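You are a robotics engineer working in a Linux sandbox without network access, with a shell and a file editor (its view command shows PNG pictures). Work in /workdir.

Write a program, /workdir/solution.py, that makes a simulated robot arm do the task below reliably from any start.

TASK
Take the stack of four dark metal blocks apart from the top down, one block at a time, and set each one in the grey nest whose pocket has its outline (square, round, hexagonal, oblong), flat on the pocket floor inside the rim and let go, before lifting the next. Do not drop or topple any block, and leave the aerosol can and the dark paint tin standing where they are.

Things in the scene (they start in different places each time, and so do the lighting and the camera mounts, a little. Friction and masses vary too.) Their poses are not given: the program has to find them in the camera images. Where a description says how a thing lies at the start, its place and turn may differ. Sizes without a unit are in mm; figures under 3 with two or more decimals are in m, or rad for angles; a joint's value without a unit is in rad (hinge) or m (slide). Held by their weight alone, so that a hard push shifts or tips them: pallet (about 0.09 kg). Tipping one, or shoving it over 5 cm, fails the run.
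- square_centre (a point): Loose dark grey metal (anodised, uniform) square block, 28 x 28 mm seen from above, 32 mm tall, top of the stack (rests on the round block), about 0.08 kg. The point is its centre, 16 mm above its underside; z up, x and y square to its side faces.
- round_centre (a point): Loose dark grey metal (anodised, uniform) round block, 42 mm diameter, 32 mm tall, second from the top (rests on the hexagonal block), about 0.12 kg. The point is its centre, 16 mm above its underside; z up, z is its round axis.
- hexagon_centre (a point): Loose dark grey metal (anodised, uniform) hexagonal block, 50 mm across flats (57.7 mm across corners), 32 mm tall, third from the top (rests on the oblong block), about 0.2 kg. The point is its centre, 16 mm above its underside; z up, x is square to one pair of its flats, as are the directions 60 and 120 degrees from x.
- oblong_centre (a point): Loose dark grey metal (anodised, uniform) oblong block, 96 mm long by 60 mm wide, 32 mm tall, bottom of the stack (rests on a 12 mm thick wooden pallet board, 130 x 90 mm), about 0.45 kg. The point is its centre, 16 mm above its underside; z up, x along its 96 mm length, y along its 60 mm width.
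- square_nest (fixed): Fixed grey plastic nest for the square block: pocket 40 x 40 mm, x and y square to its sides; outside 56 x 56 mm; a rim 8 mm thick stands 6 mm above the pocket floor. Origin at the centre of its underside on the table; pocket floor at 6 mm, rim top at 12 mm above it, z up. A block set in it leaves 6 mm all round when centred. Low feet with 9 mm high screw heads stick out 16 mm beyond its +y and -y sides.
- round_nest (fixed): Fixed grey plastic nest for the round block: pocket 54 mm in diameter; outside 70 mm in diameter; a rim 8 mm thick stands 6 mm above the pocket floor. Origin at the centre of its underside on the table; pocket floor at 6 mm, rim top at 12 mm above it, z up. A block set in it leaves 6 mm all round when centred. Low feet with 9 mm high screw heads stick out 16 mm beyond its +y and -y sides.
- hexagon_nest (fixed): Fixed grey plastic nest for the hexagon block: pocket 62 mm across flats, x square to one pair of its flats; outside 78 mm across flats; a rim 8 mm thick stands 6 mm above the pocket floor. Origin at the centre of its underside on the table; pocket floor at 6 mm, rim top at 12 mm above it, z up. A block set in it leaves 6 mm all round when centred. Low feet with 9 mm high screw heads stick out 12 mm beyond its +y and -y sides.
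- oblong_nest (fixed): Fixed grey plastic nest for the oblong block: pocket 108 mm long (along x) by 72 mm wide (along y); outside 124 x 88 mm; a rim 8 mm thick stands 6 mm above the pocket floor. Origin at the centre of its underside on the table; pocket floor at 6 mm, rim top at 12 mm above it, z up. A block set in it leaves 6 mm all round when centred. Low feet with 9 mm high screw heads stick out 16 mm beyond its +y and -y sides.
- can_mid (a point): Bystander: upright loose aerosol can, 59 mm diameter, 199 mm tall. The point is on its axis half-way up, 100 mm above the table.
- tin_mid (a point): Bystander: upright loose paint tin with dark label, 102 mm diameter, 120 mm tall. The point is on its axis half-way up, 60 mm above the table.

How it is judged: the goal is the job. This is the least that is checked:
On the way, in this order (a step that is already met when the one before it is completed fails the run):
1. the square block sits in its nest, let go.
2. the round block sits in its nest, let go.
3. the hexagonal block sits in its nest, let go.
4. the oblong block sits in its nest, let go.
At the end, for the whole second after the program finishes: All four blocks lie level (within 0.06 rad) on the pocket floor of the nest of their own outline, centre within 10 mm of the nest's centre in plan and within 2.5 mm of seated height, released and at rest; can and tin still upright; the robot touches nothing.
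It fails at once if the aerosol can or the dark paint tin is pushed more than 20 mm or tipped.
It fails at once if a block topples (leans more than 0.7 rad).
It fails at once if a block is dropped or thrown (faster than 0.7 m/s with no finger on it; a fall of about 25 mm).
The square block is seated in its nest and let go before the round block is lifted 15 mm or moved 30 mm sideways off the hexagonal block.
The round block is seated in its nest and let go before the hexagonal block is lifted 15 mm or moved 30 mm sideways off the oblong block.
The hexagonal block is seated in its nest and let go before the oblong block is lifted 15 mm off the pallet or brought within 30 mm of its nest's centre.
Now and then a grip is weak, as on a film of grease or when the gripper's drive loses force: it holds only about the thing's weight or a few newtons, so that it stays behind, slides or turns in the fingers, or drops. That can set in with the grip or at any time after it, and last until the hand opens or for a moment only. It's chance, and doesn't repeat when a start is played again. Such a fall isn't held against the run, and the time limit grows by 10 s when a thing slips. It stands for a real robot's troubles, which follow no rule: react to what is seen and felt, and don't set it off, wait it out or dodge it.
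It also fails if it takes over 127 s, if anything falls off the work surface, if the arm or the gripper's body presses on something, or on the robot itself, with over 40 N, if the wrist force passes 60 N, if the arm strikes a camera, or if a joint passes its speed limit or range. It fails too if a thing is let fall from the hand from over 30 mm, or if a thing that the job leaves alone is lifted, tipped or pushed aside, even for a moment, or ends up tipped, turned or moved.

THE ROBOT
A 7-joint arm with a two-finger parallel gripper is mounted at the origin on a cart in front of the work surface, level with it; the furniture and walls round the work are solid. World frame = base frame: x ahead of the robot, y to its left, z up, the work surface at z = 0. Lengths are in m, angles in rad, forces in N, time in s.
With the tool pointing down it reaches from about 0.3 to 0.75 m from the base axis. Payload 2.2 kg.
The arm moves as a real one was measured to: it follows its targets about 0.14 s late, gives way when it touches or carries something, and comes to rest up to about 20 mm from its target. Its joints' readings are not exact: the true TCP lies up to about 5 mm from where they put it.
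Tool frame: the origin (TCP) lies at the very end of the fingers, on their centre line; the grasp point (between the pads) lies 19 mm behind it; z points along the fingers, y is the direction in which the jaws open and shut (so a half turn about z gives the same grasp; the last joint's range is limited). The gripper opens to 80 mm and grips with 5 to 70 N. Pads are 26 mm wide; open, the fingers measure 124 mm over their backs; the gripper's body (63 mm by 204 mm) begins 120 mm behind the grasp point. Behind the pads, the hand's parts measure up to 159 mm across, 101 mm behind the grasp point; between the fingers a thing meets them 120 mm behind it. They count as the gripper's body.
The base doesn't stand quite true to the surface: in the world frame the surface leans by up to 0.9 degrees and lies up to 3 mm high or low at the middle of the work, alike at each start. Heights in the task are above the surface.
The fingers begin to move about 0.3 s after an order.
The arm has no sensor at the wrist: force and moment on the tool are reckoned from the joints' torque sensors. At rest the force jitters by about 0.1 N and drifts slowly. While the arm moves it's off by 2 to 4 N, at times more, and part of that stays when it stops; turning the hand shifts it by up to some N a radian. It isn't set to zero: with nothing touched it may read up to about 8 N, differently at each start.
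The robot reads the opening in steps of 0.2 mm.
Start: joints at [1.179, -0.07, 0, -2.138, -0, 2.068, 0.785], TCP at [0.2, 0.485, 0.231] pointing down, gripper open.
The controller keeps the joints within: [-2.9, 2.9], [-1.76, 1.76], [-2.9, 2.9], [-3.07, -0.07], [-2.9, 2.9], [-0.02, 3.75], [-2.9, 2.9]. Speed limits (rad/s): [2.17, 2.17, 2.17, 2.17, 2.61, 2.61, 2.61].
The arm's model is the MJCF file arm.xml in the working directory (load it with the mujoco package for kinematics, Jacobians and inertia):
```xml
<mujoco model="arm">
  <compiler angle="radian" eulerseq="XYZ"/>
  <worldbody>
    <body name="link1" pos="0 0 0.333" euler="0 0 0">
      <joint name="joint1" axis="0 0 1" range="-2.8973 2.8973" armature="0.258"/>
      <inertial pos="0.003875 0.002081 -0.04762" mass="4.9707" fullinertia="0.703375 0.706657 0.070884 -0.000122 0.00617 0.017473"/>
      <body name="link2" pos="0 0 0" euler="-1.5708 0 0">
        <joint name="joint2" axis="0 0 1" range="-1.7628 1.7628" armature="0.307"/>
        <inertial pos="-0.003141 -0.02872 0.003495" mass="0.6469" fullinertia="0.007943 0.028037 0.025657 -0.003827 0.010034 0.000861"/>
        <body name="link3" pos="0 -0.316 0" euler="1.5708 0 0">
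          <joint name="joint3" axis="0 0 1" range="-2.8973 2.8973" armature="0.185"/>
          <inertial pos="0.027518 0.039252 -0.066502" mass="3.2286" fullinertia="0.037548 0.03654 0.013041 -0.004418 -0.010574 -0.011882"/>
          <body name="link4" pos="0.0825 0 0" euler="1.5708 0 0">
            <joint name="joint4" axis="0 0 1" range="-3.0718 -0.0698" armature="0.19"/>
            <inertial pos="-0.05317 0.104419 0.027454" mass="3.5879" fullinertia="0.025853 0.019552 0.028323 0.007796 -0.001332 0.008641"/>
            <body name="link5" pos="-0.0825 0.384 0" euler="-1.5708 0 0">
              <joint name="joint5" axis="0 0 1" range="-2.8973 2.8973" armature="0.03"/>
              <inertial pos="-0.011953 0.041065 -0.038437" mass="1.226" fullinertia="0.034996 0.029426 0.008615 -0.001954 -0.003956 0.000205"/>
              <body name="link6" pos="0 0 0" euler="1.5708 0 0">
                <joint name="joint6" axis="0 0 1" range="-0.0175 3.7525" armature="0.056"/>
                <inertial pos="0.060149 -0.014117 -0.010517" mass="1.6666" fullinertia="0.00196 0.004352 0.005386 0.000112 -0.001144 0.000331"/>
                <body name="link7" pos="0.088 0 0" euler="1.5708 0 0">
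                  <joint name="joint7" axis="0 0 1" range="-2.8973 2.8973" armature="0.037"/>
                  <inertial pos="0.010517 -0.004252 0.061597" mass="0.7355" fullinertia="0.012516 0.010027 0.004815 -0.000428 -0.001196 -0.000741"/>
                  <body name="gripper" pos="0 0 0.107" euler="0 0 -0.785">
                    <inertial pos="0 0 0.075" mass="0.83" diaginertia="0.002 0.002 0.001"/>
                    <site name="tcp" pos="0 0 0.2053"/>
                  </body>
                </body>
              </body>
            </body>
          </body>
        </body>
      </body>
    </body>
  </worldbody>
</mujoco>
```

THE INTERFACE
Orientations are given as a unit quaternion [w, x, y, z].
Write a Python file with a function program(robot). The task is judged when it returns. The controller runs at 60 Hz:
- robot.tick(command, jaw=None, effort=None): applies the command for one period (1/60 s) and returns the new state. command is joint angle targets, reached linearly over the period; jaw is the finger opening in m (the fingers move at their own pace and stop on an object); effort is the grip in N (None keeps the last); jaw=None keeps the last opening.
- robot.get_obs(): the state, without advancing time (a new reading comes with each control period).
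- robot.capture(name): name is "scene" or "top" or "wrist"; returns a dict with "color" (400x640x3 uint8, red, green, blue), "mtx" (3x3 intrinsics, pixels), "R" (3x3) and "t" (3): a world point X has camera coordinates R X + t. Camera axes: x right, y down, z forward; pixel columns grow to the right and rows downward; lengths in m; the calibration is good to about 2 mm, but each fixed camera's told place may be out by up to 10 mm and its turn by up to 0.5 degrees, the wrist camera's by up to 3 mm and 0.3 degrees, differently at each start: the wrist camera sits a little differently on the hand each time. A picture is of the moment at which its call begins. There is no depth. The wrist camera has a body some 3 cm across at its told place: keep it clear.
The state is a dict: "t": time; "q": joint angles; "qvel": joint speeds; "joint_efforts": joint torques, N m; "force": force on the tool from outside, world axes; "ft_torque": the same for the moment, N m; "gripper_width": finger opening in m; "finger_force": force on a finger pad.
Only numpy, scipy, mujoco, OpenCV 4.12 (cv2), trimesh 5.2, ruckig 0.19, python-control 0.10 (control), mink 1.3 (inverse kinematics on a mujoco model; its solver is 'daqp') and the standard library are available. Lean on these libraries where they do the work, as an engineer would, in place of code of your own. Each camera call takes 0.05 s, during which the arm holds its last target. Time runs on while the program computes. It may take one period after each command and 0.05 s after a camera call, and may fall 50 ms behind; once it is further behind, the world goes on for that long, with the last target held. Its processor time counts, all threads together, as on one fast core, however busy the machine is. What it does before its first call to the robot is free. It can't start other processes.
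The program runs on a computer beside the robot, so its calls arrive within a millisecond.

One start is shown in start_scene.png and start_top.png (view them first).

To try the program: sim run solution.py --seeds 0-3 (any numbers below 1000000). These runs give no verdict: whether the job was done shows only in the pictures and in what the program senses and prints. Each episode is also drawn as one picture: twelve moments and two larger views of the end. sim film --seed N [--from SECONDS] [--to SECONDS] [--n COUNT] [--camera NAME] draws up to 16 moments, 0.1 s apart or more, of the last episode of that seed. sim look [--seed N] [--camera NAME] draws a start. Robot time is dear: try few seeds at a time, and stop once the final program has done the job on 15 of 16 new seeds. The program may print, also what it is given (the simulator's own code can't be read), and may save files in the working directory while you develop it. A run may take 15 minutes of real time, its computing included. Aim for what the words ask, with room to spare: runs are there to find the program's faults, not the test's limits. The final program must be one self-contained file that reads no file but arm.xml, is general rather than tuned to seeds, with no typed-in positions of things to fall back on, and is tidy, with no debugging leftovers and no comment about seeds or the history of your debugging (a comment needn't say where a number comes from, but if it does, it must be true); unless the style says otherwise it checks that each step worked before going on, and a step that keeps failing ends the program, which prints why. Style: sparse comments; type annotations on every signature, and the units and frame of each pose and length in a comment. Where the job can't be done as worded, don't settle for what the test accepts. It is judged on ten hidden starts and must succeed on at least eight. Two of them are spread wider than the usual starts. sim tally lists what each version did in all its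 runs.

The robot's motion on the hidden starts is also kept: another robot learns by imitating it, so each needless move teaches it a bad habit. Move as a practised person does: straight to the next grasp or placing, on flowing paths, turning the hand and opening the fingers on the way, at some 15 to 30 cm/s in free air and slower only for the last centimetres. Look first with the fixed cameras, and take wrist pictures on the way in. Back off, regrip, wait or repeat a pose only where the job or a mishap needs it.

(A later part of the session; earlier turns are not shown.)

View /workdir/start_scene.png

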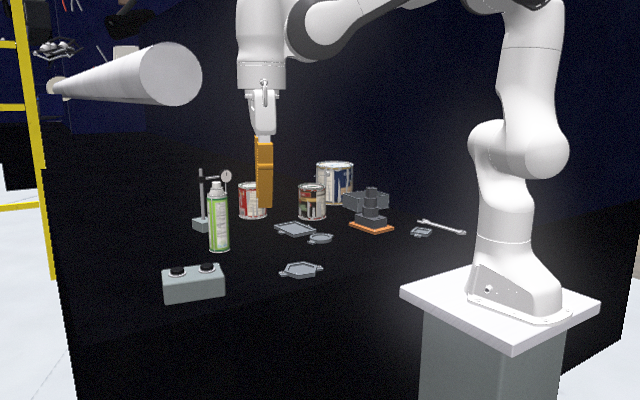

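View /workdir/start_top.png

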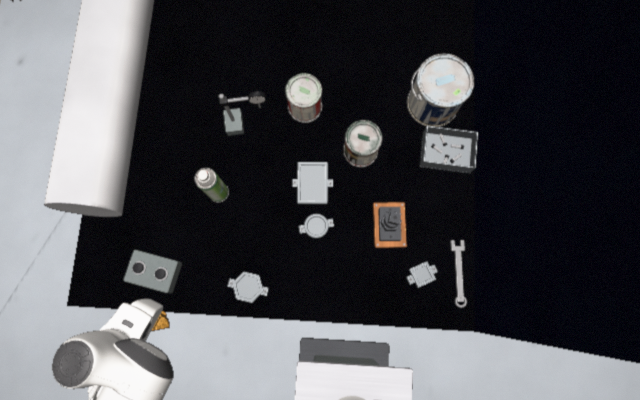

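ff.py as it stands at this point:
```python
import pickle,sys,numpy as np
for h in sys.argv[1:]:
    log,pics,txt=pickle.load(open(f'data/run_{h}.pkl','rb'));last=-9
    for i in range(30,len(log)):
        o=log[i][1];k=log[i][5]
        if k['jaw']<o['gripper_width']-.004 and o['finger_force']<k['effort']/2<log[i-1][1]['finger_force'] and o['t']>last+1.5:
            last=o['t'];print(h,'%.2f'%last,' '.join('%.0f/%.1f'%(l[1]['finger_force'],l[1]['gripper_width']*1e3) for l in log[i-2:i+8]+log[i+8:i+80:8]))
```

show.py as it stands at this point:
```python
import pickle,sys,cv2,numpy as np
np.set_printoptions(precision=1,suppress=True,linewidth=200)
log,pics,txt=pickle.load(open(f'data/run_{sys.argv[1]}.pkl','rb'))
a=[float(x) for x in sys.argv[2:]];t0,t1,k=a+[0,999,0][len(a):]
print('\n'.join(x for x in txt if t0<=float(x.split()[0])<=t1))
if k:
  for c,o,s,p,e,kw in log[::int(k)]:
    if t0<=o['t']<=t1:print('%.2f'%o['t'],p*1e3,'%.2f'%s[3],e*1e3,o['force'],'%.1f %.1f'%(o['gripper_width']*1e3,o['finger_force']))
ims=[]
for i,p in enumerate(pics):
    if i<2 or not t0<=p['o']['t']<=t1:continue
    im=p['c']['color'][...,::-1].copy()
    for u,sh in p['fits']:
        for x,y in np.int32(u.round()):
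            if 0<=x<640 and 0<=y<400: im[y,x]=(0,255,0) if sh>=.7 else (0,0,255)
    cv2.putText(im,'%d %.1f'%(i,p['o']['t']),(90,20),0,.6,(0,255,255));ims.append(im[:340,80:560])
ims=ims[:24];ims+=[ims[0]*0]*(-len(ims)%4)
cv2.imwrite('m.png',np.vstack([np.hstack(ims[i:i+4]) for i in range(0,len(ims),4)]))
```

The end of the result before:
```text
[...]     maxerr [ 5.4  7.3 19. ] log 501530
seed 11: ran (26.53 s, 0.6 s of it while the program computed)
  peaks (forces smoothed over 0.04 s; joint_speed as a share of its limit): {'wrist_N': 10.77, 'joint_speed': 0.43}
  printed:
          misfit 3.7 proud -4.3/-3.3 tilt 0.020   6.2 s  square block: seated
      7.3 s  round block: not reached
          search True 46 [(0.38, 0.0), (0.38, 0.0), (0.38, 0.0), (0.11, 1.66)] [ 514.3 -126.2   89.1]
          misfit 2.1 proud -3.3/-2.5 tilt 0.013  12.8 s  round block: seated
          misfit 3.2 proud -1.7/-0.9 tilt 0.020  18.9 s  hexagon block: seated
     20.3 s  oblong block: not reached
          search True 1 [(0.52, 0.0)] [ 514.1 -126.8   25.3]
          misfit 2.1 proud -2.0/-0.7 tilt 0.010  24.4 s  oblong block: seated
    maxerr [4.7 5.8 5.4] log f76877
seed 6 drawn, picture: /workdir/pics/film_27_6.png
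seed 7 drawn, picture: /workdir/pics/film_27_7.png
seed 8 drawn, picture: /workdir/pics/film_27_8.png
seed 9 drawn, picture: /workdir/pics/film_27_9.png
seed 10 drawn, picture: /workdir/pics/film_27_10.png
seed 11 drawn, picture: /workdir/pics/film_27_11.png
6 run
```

```bash
cd /workdir; python ff.py 6ca20d 501530 f76877; python show.py 501530 7.3 13.3 6; cp m.png m2.png; python show.py f76877 0 21
```

View /workdir/m2.png

View /workdir/m.png

```text
6ca20d 11.82 34/47.5 20/48.1 16/48.7 14/48.8 13/48.7 35/47.4 34/47.2 34/47.2 34/47.2 34/47.2 34/47.2 34/47.2 34/47.2 34/47.2 34/47.2 34/47.2 34/47.2 34/47.2 34/47.2
501530 3.02 27/26.1 15/26.8 8/27.4 4/27.6 3/27.8 3/27.8 2/27.8 2/27.8 2/27.8 2/27.8 2/27.8 2/27.9 2/27.9 2/27.9 2/27.9 2/27.9 1/32.7 1/45.3 1/52.0
8.27 pic10 r79 n70 sh0.96 [573.9 314.6  -0.7] yaw0.281 tilt0.000
8.27 pic10 r21 n56 sh0.96 [561.4 310.5  85.2] yaw0.281 tilt0.000
8.48 pic11 r79 n78 sh1.00 [573.6 314.8  -0.6] yaw0.281 tilt0.000
8.48 pic11 r21 n53 sh0.92 [560.9 310.8  85.2] yaw0.281 tilt0.000
10.32 pic12 r21 n43 sh0.97 [525.5 231.3 102.6] yaw0.192 tilt0.002 inhand [-0.7  0.  -3.5] 0.001
10.32 pic12 r35 n28 sh1.00 [486.9 143.   -0.6] yaw0.494 tilt0.000 inhand [-1.6 -0.3 -3.3] 0.003
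10.62 pic13 r21 n43 sh0.97 [495.1 164.3  68. ] yaw0.121 tilt0.003 inhand [-1.6 -0.3 -3.3] 0.003
10.62 pic13 r35 n34 sh1.00 [487.6 143.4  -0.6] yaw0.494 tilt0.000 inhand [-1.8 -0.3 -3.1] 0.005
12.03 pic14 r35 n54 sh0.70 [487.8 143.    0.3] yaw0.494 tilt0.000
12.03 pic14 r21 n42 sh0.12 [487.8 143.4   7.4] yaw0.106 tilt0.002
13.15 pic15 r40 n51 sh1.00 [372.2 311.    0.8] yaw-0.193 tilt0.000
13.15 pic15 r35 n72 sh1.00 [487.6 144.5   0. ] yaw0.494 tilt0.000
13.15 pic15 r45 n50 sh1.00 [ 628.6 -148.5    1.2] yaw0.526 tilt0.000
13.15 pic15 r76 n39 sh1.00 [513.6  -7.9   2. ] yaw-0.116 tilt0.000
13.22 pic16 r35 n72 sh1.00 [487.6 144.5  -0.1] yaw0.494 tilt0.000
13.22 pic16 r21 n58 sh0.90 [487.  144.2  15. ] yaw0.055 tilt0.011
7.43 [373.2 309.3  10.2] 1.38 [-0.3 -0.2  0. ] [0.9 3.6 2.3] 50.1 0.0
7.53 [372.9 309.1  15.6] 1.38 [-0.6 -0.5 -2.8] [-0.4  3.8  0.4] 60.1 0.0
7.63 [373.1 309.3  29.1] 1.38 [-0.6 -0.4 -4.8] [-0.9  3.4 -0.5] 65.3 0.0
7.73 [376.7 310.7  46.9] 1.37 [-1.3  0.7 -4.3] [-0.1  3.7  2. ] 65.9 0.0
7.83 [389.7 311.2  64.7] 1.34 [-2.7  1.1 -3.8] [-1.4  4.1  0.6] 66.0 0.0
7.93 [410.1 311.5  82.3] 1.30 [-3.7  0.5 -3.4] [-1.1  5.2  3. ] 66.0 0.0
8.03 [433.1 312.3  98.1] 1.27 [-4.4  0.4 -2.4] [-0.9  4.1  2.4] 66.0 0.0
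8.13 [457.4 313.4 111.9] 1.23 [-5.   0.6 -1.4] [-0.8  5.2  2.2] 66.0 0.0
8.23 [482.9 314.5 123.4] 1.18 [-5.4  0.7 -0.7] [-2.   4.8  3.1] 66.0 0.0
8.38 [522.4 315.3 135.5] 1.12 [-4.6  1.2  0.7] [1.6 5.5 2.9] 66.0 0.0
8.48 [540.3 311.5 137. ] 1.09 [-3.   1.6  1.3] [0.1 5.1 4.6] 66.0 0.0
8.63 [557.5 311.  127.3] 1.07 [-1.6  0.3  2.5] [-0.1  3.8  7.1] 66.0 0.0
8.73 [560.9 311.  113.7] 1.07 [-0.   0.2  3.3] [0.9 4.9 4.8] 66.0 0.0
8.83 [561.4 311.  100.2] 1.07 [0.5 0.2 2.5] [-0.5  3.8  2.5] 66.0 0.0
8.93 [561.3 310.9  90.9] 1.07 [0.4 0.1 1.4] [0.3 3.1 4.5] 66.0 0.0
9.03 [561.4 310.9  84.9] 1.07 [0.5 0.1 0.9] [1.4 3.  4.6] 66.0 0.0
9.13 [561.4 311.1  82. ] 1.07 [0.6 0.2 0.5] [1.5 2.  4.1] 66.0 0.0
9.23 [561.2 311.2  81.7] 1.07 [0.4 0.4 0.5] [1.4 1.5 4.5] 62.5 0.0
9.33 [561.1 311.5  81.7] 1.07 [0.2 0.6 0.5] [1.5 1.5 2.9] 53.5 0.0
9.43 [561.  311.6  81.7] 1.07 [0.1 0.8 0.5] [1.4 1.8 3. ] 43.7 0.0
9.53 [561.  311.5  81.7] 1.07 [0.1 0.8 0.5] [1.6 2.  3. ] 38.3 29.2
9.63 [561.  311.5  81.7] 1.07 [0.1 0.8 0.5] [1.9 2.  2.9] 38.3 29.2
9.73 [561.1 311.6  82.3] 1.07 [ 0.2  0.8 -0.6] [1.7 2.1 0.3] 38.3 28.4
9.83 [560.6 311.1  88. ] 1.07 [-0.1  0.6 -3.1] [ 0.2  4.1 -1. ] 38.3 28.4
9.93 [559.4 308.   99.1] 1.06 [ 0.2  1.2 -3.2] [0.8 6.6 1.3] 38.3 28.4
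10.03 [555.3 296.9 106.9] 1.04 [ 1.5  2.6 -1.4] [0.7 7.8 2.3] 38.3 28.4
10.13 [547.  277.3 108.8] 1.02 [ 2.4  4.  -0. ] [2.1 6.9 1.6] 38.3 28.4
10.23 [536.  253.1 105.1] 0.99 [2.4 4.8 0.7] [2.8 6.2 2.8] 38.3 28.4
10.38 [519.2 216.2  93.3] 0.95 [1.7 4.9 0.9] [0.3 6.8 2.5] 38.3 28.4
10.48 [508.9 194.2  83. ] 0.93 [1.  4.6 1.4] [1.3 6.4 1.7] 38.3 28.4
10.58 [499.3 172.2  69.9] 0.90 [1.  4.8 2.2] [2.2 5.5 2.3] 38.3 28.4
10.73 [488.8 148.1  47.8] 0.89 [-1.1  1.   2. ] [1.  4.6 2.8] 38.3 28.4
10.83 [487.9 144.3  36.1] 0.89 [-1.2 -0.4  2.7] [0.6 3.5 4.7] 38.3 28.4
10.93 [488.2 144.5  26.8] 0.89 [-0.8 -0.1  2.5] [-0.   4.3  4.4] 38.3 28.4
11.03 [488.1 144.4  19.8] 0.89 [-0.9 -0.1  1.4] [-1.1  4.   4. ] 38.3 28.4
11.13 [488.  144.3  15. ] 0.89 [-1.1 -0.2  0.6] [0.1 5.3 4. ] 38.3 28.4
11.23 [488.1 144.4  11.7] 0.89 [-1.  -0.2  0.6] [-0.2  4.9  6. ] 38.5 28.4
11.33 [488.8 144.6  10.3] 0.89 [-0.3 -0.   2.5] [-0.5  5.   6.8] 38.5 28.4
11.43 [489.  144.6   7.8] 0.89 [-0.   0.   3.8] [-0.3  5.   7.1] 38.7 28.4
11.53 [489.1 144.7   4.8] 0.89 [0.  0.1 3.3] [0.7 4.9 6.7] 38.9 28.4
11.63 [489.1 144.6   3.9] 0.89 [0.1 0.1 2.6] [1.  4.5 7.5] 38.9 28.5
11.73 [489.1 144.6   3.9] 0.89 [0.1 0.  1.4] [1.4 4.3 6.7] 39.0 28.4
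11.83 [489.1 144.6   3.9] 0.89 [0.  0.  0.9] [1.3 4.7 6.9] 39.0 28.4
11.93 [489.1 144.6   3.9] 0.89 [0.  0.  0.9] [1.5 4.3 6.7] 41.3 4.7
12.03 [489.1 144.4   3.8] 0.89 [ 0.1 -0.2  0.9] [3.8 4.9 3.1] 49.2 27.1
12.18 [489.2 144.3   3.9] 0.89 [ 0.2 -0.3 -0.4] [ 3.4  5.9 -1. ] 49.6 27.2
12.28 [489.1 144.3   5. ] 0.89 [ 0.1 -0.3 -6.6] [  9.    6.4 -18.7] 50.5 26.4
12.38 [487.5 144.9  10.2] 0.89 [ -1.    0.  -17.7] [ 0.8  4.  -1.5] 60.7 0.0
12.48 [490.4 145.9  38.7] 0.89 [  0.5   1.2 -15.4] [ 0.5  6.4 -0.8] 66.6 0.0
12.58 [492.  145.6  75.9] 0.89 [ 3.1  1.1 -4.2] [1.4 5.1 3.2] 66.0 0.0
12.68 [489.6 144.8 101.5] 0.89 [1.  0.3 2.4] [1.8 5.3 3.3] 66.0 0.0
12.78 [487.5 144.2 114.8] 0.89 [-1.3 -0.3  2.6] [2.1 4.3 3. ] 66.0 0.0
12.88 [487.2 144.2 122.2] 0.89 [-1.8 -0.4  0.9] [0.1 3.5 2.8] 66.0 0.0
12.98 [487.9 144.4 127.3] 0.89 [-1.2 -0.2 -0.3] [1.2 4.1 2.3] 66.0 0.0
13.08 [488.4 144.6 130.8] 0.89 [-0.7 -0.  -0.2] [0.9 5.2 1.8] 66.0 0.0
13.28 [488.4 144.8 131.4] 0.89 [-0.6  0.2 -0. ] [0.6 5.1 2.5] 66.0 0.0
1.98 pic2 r79 n51 sh0.94 [ 513.7 -125.8    2.9] yaw0.172 tilt0.000
1.98 pic2 r57 n100 sh0.72 [ 514.4 -131.5   24.9] yaw0.148 tilt0.000
1.98 pic2 r29 n70 sh0.77 [ 515.6 -129.3   56.9] yaw0.143 tilt0.000
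1.98 pic2 r21 n26 sh0.69 [ 515.  -132.1   88.9] yaw0.172 tilt0.000
1.98 pic2 r20 n1 sh0.00 [ 506.2 -116.8  120.9] yaw0.041 tilt0.000
1.98 pic2 r40 n33 sh0.85 [646.6 -52.6   3.2] yaw0.019 tilt0.000
1.98 pic2 r45 n30 sh0.90 [567.9 143.9   3.1] yaw0.343 tilt0.000
1.98 pic2 r76 n78 sh0.67 [460.5  51.    6.6] yaw-0.225 tilt0.000
2.19 pic3 r79 n67 sh0.90 [ 514.3 -126.3    2.7] yaw0.169 tilt0.000
2.19 pic3 r21 n47 sh0.70 [ 515.3 -130.1   88.7] yaw0.169 tilt0.000
2.19 pic3 r20 n68 sh0.62 [ 514.8 -130.4  120.7] yaw0.245 tilt0.000
2.19 pic3 r76 n78 sh0.87 [461.3  50.1   8.1] yaw-0.229 tilt0.000
2.41 pic4 r79 n67 sh0.93 [ 514.7 -126.3    2.9] yaw0.170 tilt0.000
2.41 pic4 r20 n94 sh0.67 [ 514.8 -130.   120.8] yaw0.239 tilt0.000
2.62 pic5 r79 n67 sh0.93 [ 515.  -126.1    3.1] yaw0.170 tilt0.000
2.62 pic5 r20 n88 sh0.68 [ 515.  -129.8  121. ] yaw0.238 tilt0.000
2.83 pic6 r79 n88 sh0.74 [ 515.6 -126.9    3.9] yaw0.169 tilt0.000
2.83 pic6 r20 n52 sh0.83 [ 515.1 -128.5  121.9] yaw0.240 tilt0.000
4.67 pic7 r20 n24 sh0.63 [579.8 -91.4 133.8] yaw0.130 tilt0.002 inhand [-0.2  0.  -3.7] -0.002
4.67 pic7 r20 n25 sh0.81 [577.8 -91.2 129.6] yaw0.130 tilt0.013 inhand [-0.2  0.  -3.7] -0.002
4.67 pic7 r40 n67 sh0.37 [649.2 -51.    4.1] yaw0.010 tilt0.000 inhand [-3.1 -0.2  0.5] 0.015
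4.97 pic8 r20 n31 sh0.97 [634.9 -58.4  78.6] yaw0.038 tilt0.007 inhand [-3.1 -0.2  0.5] 0.015
4.97 pic8 r40 n41 sh1.00 [648.3 -50.9   2.4] yaw0.013 tilt0.000 inhand [-3.1 -0.2  0.4] 0.015
6.19 pic9 r40 n46 sh1.00 [645.4 -51.4   2.8] yaw0.012 tilt0.000
6.19 pic9 r20 n52 sh0.96 [649.3 -50.2  15.5] yaw0.004 tilt0.020
7.01 pic10 r79 n54 sh0.93 [ 514.  -125.9    4.2] yaw0.171 tilt0.000
7.01 pic10 r21 n51 sh0.41 [ 509.6 -128.5   90.2] yaw0.171 tilt0.000
7.24 pic11 r79 n62 sh0.97 [ 513.9 -125.7    3.7] yaw0.173 tilt0.000
7.24 pic11 r21 n60 sh0.68 [ 512.5 -126.9   89.7] yaw0.173 tilt0.000
7.64 pic12 r79 n74 sh1.00 [ 514.7 -125.1    3.1] yaw0.170 tilt0.000
7.64 pic12 r40 n33 sh1.00 [646.8 -51.6   2.5] yaw0.017 tilt0.000
7.64 pic12 r76 n74 sh0.93 [460.9  50.9   4.5] yaw-0.225 tilt0.000
8.15 pic13 r21 n52 sh0.85 [ 514.2 -126.1   89.1] yaw-0.077 tilt0.000
11.33 pic14 r21 n45 sh1.00 [500.9 333.3  84.4] yaw0.033 tilt0.003 inhand [-0.2  0.  -3.7] 0.000
11.33 pic14 r35 n72 sh0.79 [500.3 451.6   1.5] yaw0.060 tilt0.000 inhand [-0.5 -0.2 -3.5] 0.003
11.63 pic15 r21 n45 sh0.95 [501.1 420.4  62.5] yaw0.052 tilt0.001 inhand [-0.5 -0.2 -3.5] 0.003
11.63 pic15 r35 n49 sh0.65 [500.1 452.2   1. ] yaw0.060 tilt0.000 inhand [-0.6 -0.2 -3.2] 0.004
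11.80 pic16 r21 n45 sh1.00 [499.7 449.5  45.5] yaw0.060 tilt0.002 inhand [-0.6 -0.2 -3.2] 0.004
11.80 pic16 r35 n37 sh0.97 [499.5 450.8   1.5] yaw0.060 tilt0.000 inhand [-0.7 -0.3 -3. ] 0.006
12.85 pic17 r35 n52 sh0.77 [499.  450.    0.6] yaw0.060 tilt0.000
12.85 pic17 r21 n45 sh0.84 [500.6 451.2  14. ] yaw0.061 tilt0.013
15.12 pic18 r79 n54 sh0.93 [ 514.7 -126.1    4.1] yaw0.171 tilt0.000
15.12 pic18 r29 n27 sh0.79 [ 515.  -127.    58.1] yaw0.114 tilt0.000
15.33 pic19 r79 n53 sh0.94 [ 514.8 -126.1    4.1] yaw0.168 tilt0.000
15.33 pic19 r29 n50 sh0.66 [ 515.4 -126.9   58.1] yaw0.110 tilt0.000
17.43 pic20 r29 n76 sh0.96 [547.3  37.4  86.7] yaw0.248 tilt0.004 inhand [-0.4  0.  -3.7] 0.001
17.43 pic20 r45 n60 sh0.68 [567.  150.    3.7] yaw0.356 tilt0.000 inhand [ 0.7 -0.2 -3.5] 0.006
17.75 pic21 r29 n72 sh0.97 [562.8 119.   66.1] yaw0.320 tilt0.004 inhand [ 0.7 -0.2 -3.5] 0.006
17.75 pic21 r45 n52 sh0.75 [567.2 151.5   3.1] yaw0.373 tilt0.000 inhand [ 0.5 -0.2 -3.4] 0.011
18.88 pic22 r45 n42 sh0.81 [567.9 148.    2.9] yaw0.345 tilt0.000
18.88 pic22 r29 n70 sh0.81 [567.6 151.2  17.9] yaw0.376 tilt0.020
20.13 pic23 r79 n53 sh0.96 [ 514.1 -126.     4.8] yaw0.172 tilt0.000
20.13 pic23 r57 n117 sh0.68 [ 513.1 -130.8   26.7] yaw0.130 tilt0.000
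20.33 pic24 r79 n62 sh0.63 [ 514.6 -126.8    6.1] yaw0.164 tilt0.000
20.33 pic24 r57 n107 sh0.59 [ 513.9 -130.4   26.6] yaw0.128 tilt0.000
20.98 pic25 r79 n75 sh1.00 [ 514.6 -125.2    3.3] yaw0.169 tilt0.000
20.98 pic25 r40 n33 sh1.00 [646.8 -51.6   2.1] yaw0.017 tilt0.000
20.98 pic25 r76 n39 sh1.00 [460.8  51.9   3.8] yaw-0.226 tilt0.000
```

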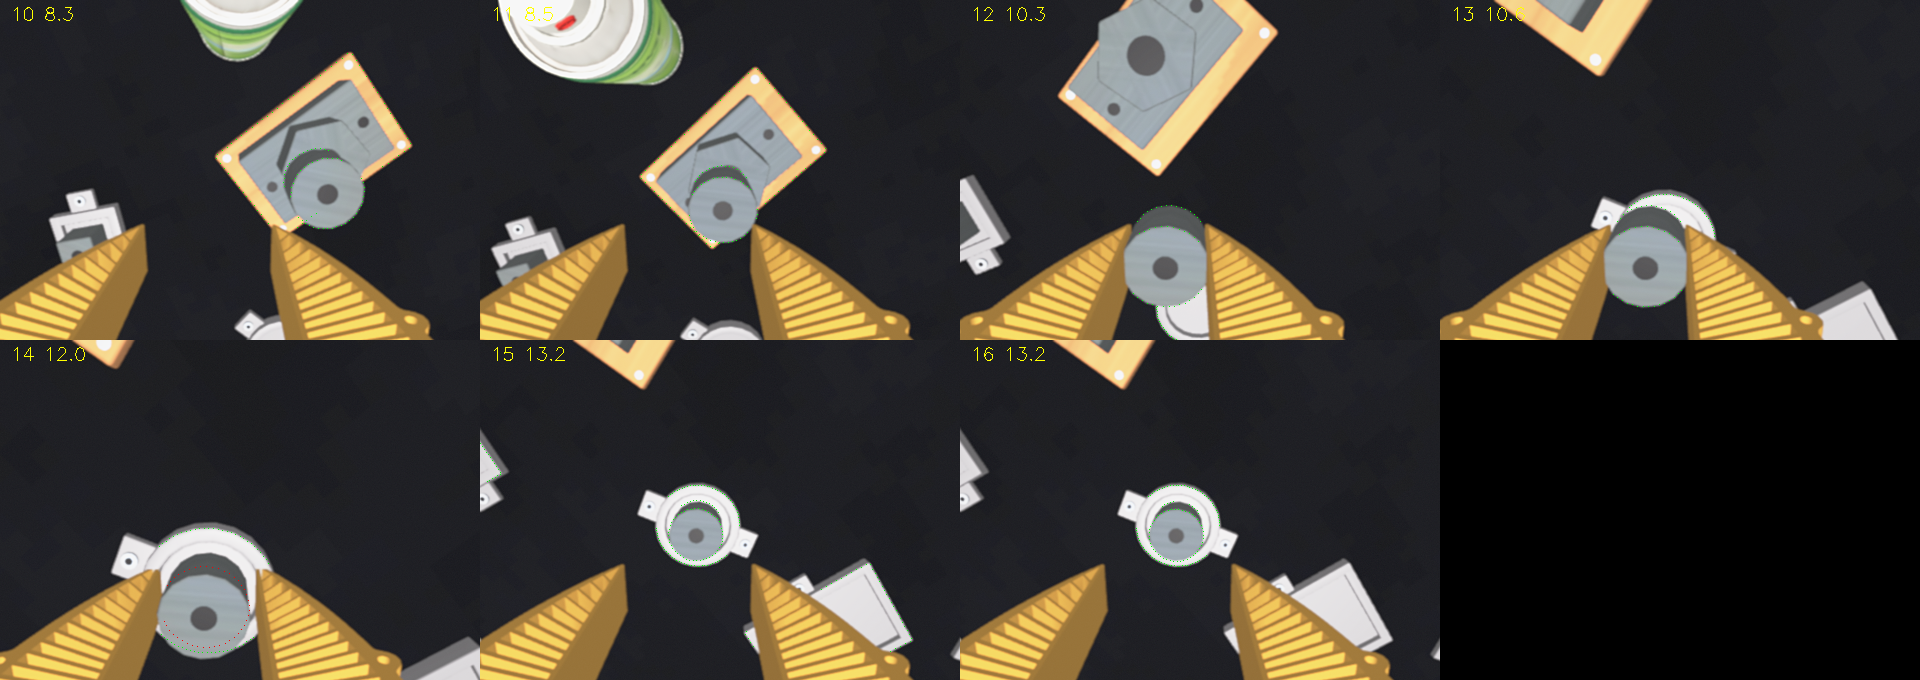

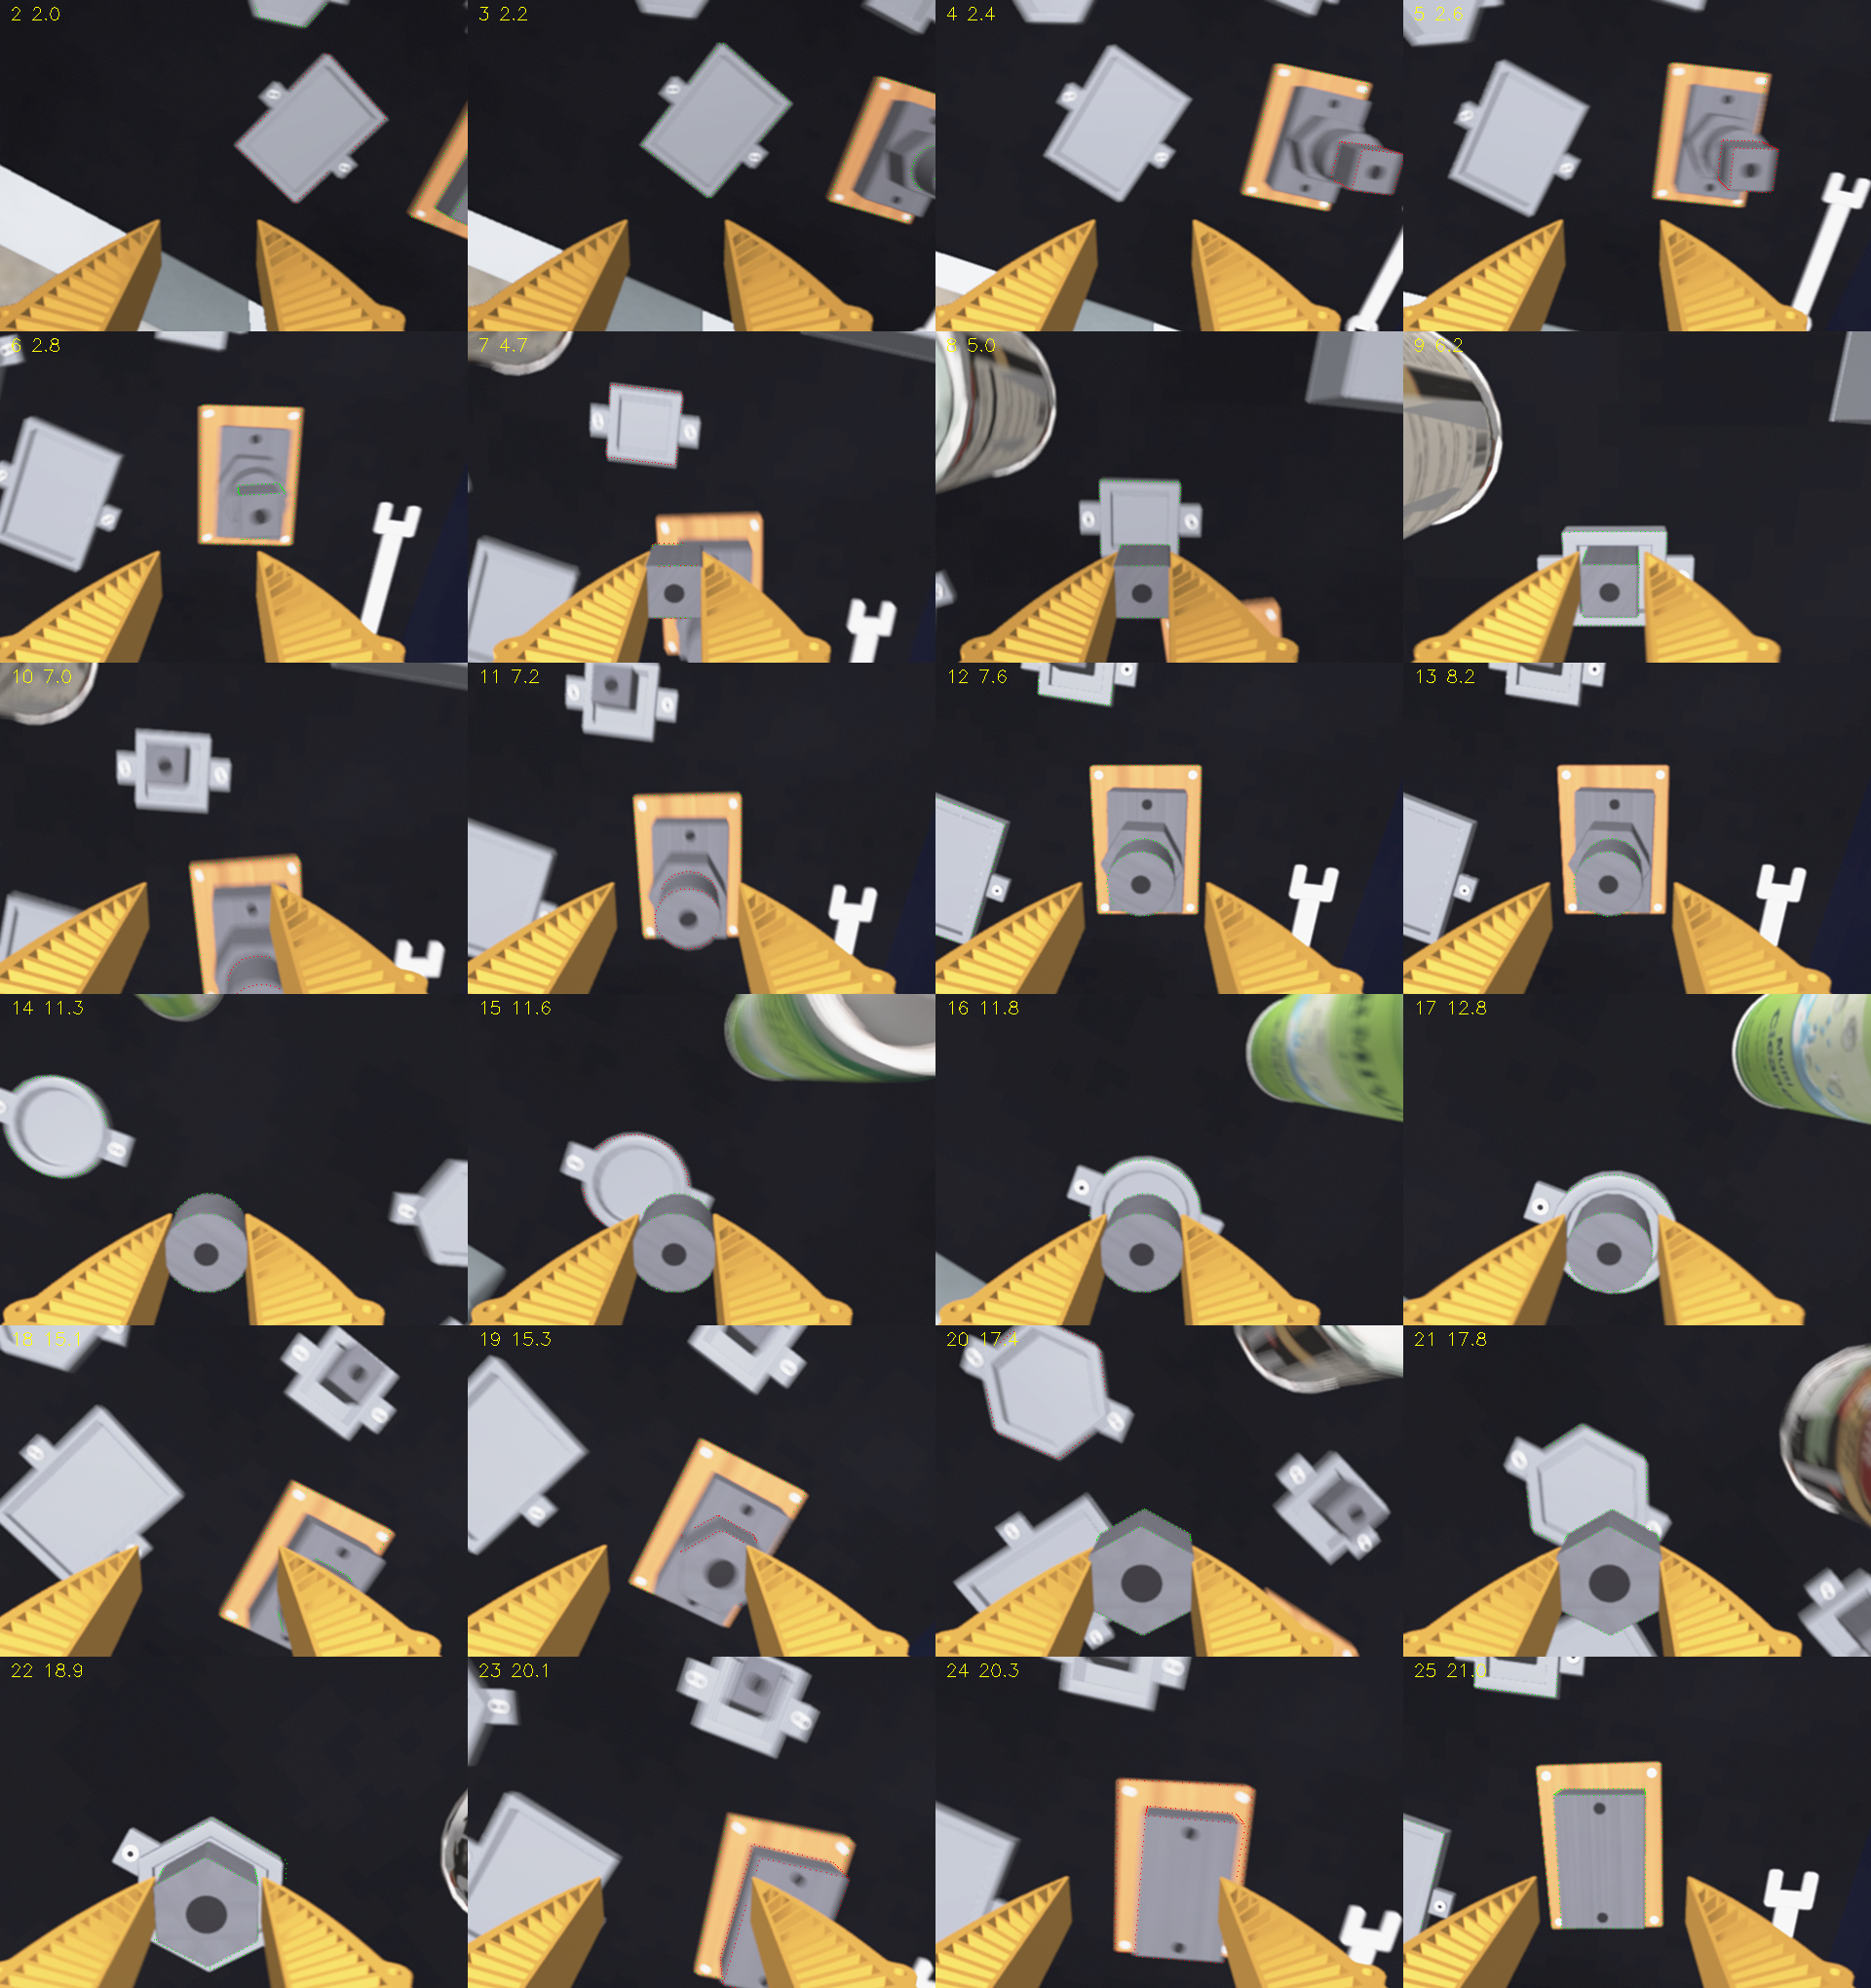

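```bash
cd /workdir; python show.py 501530 1.5 5.6 4 | tail -75
```

```bash
cd /workdir; sim film --seed 10 --from 2.8 --to 5.8 --n 16 --camera wrist; sim film --seed 10 --from 19 --to 22 --n 8
```

```text
1.65 pic3 r79 n68 sh1.00 [573.8 314.3  -0.9] yaw0.282 tilt0.000
1.65 pic3 r20 n25 sh0.00 [563.7 311.3 117.1] yaw0.666 tilt0.000
1.65 pic3 r35 n31 sh1.00 [487.4 142.7  -0.9] yaw0.494 tilt0.000
1.85 pic4 r79 n64 sh1.00 [573.9 314.6  -0.6] yaw0.282 tilt0.000
1.85 pic4 r20 n51 sh1.00 [571.1 315.9 117.3] yaw0.646 tilt0.000
4.13 pic5 r79 n61 sh0.98 [574.1 314.1  -0.5] yaw0.281 tilt0.000
4.13 pic5 r40 n43 sh1.00 [371.7 308.8  -0.2] yaw-0.190 tilt0.000
4.13 pic5 r35 n41 sh1.00 [487.3 142.   -0.5] yaw0.494 tilt0.000
4.20 pic6 r20 n67 sh0.85 [565.8 311.4 117.4] yaw0.629 tilt0.000
1.55 [471.9 361.  188.8] 1.97 [-3.2  1.8  0.8] [-0.9  4.3  1.7] 52.0 0.0
1.62 [488.2 353.5 185.3] 2.05 [-3.2  1.8  0.9] [1.1 3.8 2.5] 52.0 0.0
1.73 [516.9 340.2 178.5] 2.15 [-3.1  1.5  1.2] [0.6 3.3 3.2] 52.0 0.0
1.80 [532.8 332.8 173.8] 2.19 [-3.2  1.2  1.5] [0.5 4.3 5. ] 52.0 0.0
1.92 [557.3 321.6 163.9] 2.22 [-1.8  0.5  1.8] [-0.5  2.6  3. ] 52.0 0.0
1.98 [566.8 317.1 157.5] 2.22 [-0.7 -0.3  1.6] [1.9 3.6 5. ] 52.0 0.0
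2.05 [571.3 315.  149.7] 2.22 [ 0.7 -1.   1.8] [0.6 3.4 4.3] 52.0 0.0
2.12 [572.4 314.6 140.8] 2.22 [ 1.3 -1.3  2.1] [1.2 3.7 2.7] 52.0 0.0
2.18 [572.2 314.8 132.4] 2.22 [ 1.2 -1.1  1.8] [0.4 1.8 3.7] 52.0 0.0
2.25 [571.9 315.  125.9] 2.22 [ 0.9 -0.9  1.3] [1.  2.1 3.3] 52.0 0.0
2.32 [571.8 315.  120.9] 2.22 [ 0.7 -0.9  1. ] [1.1 2.3 4. ] 52.0 0.0
2.38 [571.7 315.1 117.2] 2.22 [ 0.6 -0.8  0.7] [1.2 1.4 4.9] 52.0 0.0
2.45 [571.7 315.2 114.9] 2.22 [ 0.6 -0.8  0.5] [2.2 2.3 3.9] 52.0 0.0
2.52 [571.6 315.2 113.9] 2.22 [ 0.6 -0.7  0.3] [2.2 2.1 4.2] 52.0 0.0
2.58 [571.5 315.3 113.8] 2.22 [ 0.5 -0.6  0.5] [2.4 2.3 5. ] 49.8 0.0
2.65 [571.5 315.4 113.8] 2.22 [ 0.4 -0.5  0.5] [2.4 2.1 4.9] 44.4 0.0
2.72 [571.4 315.5 113.8] 2.22 [ 0.4 -0.4  0.5] [2.3 2.  4.3] 37.9 0.0
2.78 [571.4 315.6 113.8] 2.22 [ 0.3 -0.3  0.5] [2.2 2.  4. ] 31.3 0.0
2.85 [571.3 315.7 113.8] 2.22 [ 0.2 -0.2  0.5] [2.5 1.8 4.9] 26.1 26.8
2.92 [571.3 315.7 113.8] 2.22 [ 0.3 -0.2  0.5] [2.7 1.9 4.9] 26.1 26.8
2.98 [571.3 315.7 113.8] 2.22 [ 0.2 -0.2  0.5] [2.5 2.1 4.8] 26.1 26.8
3.05 [571.3 315.7 113.9] 2.22 [ 0.3 -0.2 -0. ] [2.1 1.9 4. ] 27.8 3.1
3.12 [571.4 315.8 114.1] 2.22 [ 0.3 -0.1 -0.8] [2.8 2.1 4.6] 27.8 2.2
3.18 [571.4 315.8 113.7] 2.22 [ 0.3 -0.1 -0.1] [2.2 1.9 5.1] 27.8 2.2
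3.25 [571.6 316.  112.5] 2.22 [0.5 0.  1.1] [1.8 1.7 5.8] 27.9 2.2
3.32 [571.5 316.  110.6] 2.22 [0.4 0.1 1.7] [2.1 2.4 5.7] 27.9 2.2
3.38 [571.5 316.  108.3] 2.22 [0.4 0.1 1.8] [2.1 3.3 6.8] 27.9 2.2
3.45 [571.4 316.  105.7] 2.22 [0.4 0.1 1.6] [1.8 2.8 5.7] 27.9 2.2
3.52 [571.6 316.1 104.2] 2.22 [0.4 0.2 1.2] [2.2 3.5 8.8] 27.9 3.4
3.58 [571.9 316.2 104.4] 2.22 [0.8 0.3 2. ] [2.4 3.3 7.6] 27.9 2.3
3.65 [571.8 316.2 104.4] 2.22 [0.8 0.4 2. ] [2.8 3.5 7.7] 27.9 2.3
3.72 [571.8 316.2 104.4] 2.22 [0.8 0.3 2. ] [2.7 3.3 7.6] 27.9 2.2
3.78 [571.8 316.3 104.4] 2.22 [0.8 0.4 2. ] [2.7 3.5 7.7] 27.9 2.2
3.85 [571.8 316.2 104.4] 2.22 [0.8 0.3 2. ] [2.8 3.4 7.8] 27.9 2.2
3.92 [571.8 316.3 104.4] 2.22 [0.8 0.4 2. ] [3.5 3.6 7.7] 30.2 1.6
3.98 [571.8 316.3 104.4] 2.22 [0.8 0.4 2. ] [3.8 3.9 7. ] 35.7 1.3
4.05 [571.8 316.3 104.3] 2.22 [0.7 0.5 2. ] [3.4 3.6 5.6] 42.0 1.0
4.12 [571.8 316.4 104.4] 2.22 [0.7 0.5 2. ] [3.5 3.7 5.8] 48.5 1.0
4.28 [571.8 316.3 104.4] 2.21 [1.2 0.9 1. ] [4.  4.4 5.4] 51.8 1.0
4.35 [570.5 315.3 105.2] 2.21 [ 2.1  1.7 -1.1] [3.6 4.7 3.2] 52.0 0.2
4.42 [568.  313.3 106.7] 2.21 [ 1.3  1.  -3.1] [3.3 2.5 2.1] 52.0 0.0
4.48 [566.2 311.8 108.5] 2.20 [ 0.2  0.2 -3.9] [3.4 2.5 2.1] 52.0 0.0
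4.55 [565.6 311.3 110.1] 2.20 [-0.3 -0.1 -3.4] [2.1 2.2 1.6] 52.0 0.0
4.62 [565.8 311.5 111.1] 2.20 [-0.1  0.1 -2.4] [1.7 1.9 1.4] 50.9 0.0
4.68 [565.8 311.5 111.2] 2.20 [ 0.   0.1 -2.3] [1.4 2.  0.6] 45.9 0.0
4.75 [565.8 311.5 111.2] 2.20 [-0.   0.1 -2.3] [1.7 1.9 0.8] 39.6 0.0
4.82 [565.8 311.5 111.2] 2.20 [ 0.   0.1 -2.3] [1.3 2.  1.1] 32.9 0.3
4.88 [565.8 311.5 111.2] 2.20 [ 0.   0.1 -2.2] [1.8 2.4 0.5] 26.5 25.1
4.95 [565.8 311.5 111.2] 2.20 [ 0.   0.2 -2.2] [1.7 2.4 0.3] 26.1 26.8
5.02 [565.8 311.5 111.2] 2.20 [ 0.   0.2 -2.2] [1.5 2.6 0.1] 26.1 26.8
5.08 [565.9 311.5 111.6] 2.20 [ 0.1  0.2 -2.3] [ 1.5  2.6 -0.6] 26.1 26.8
5.15 [565.3 311.2 113.7] 2.20 [-0.3 -0.  -2.5] [ 1.   1.6 -1.3] 26.1 26.8
5.22 [564.8 311.  119.3] 2.20 [-0.9 -0.4 -2.5] [ 0.9  1.9 -1.7] 26.1 26.8
5.28 [563.9 310.8 127.2] 2.19 [-0.6 -0.5 -1.8] [ 1.4  2.  -0.2] 26.1 26.8
5.35 [560.5 310.4 134. ] 2.16 [ 0.5 -0.7 -0.6] [3.8 3.7 1.3] 26.1 26.8
5.42 [553.5 310.  137.4] 2.11 [ 2.  -1.1  0.6] [5.8 3.9 3.4] 26.1 26.8
5.48 [542.7 310.1 137.5] 2.06 [ 3.4 -1.   1. ] [3.6 3.7 4. ] 26.1 26.8
5.55 [528.3 310.4 134.7] 1.99 [ 4.3 -0.5  1.2] [1.  2.  2.4] 26.1 26.8
```

```text
picture: /workdir/pics/part_0_10.png
picture: /workdir/pics/part_1_10.png
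```

View /workdir/pics/part_1_10.png

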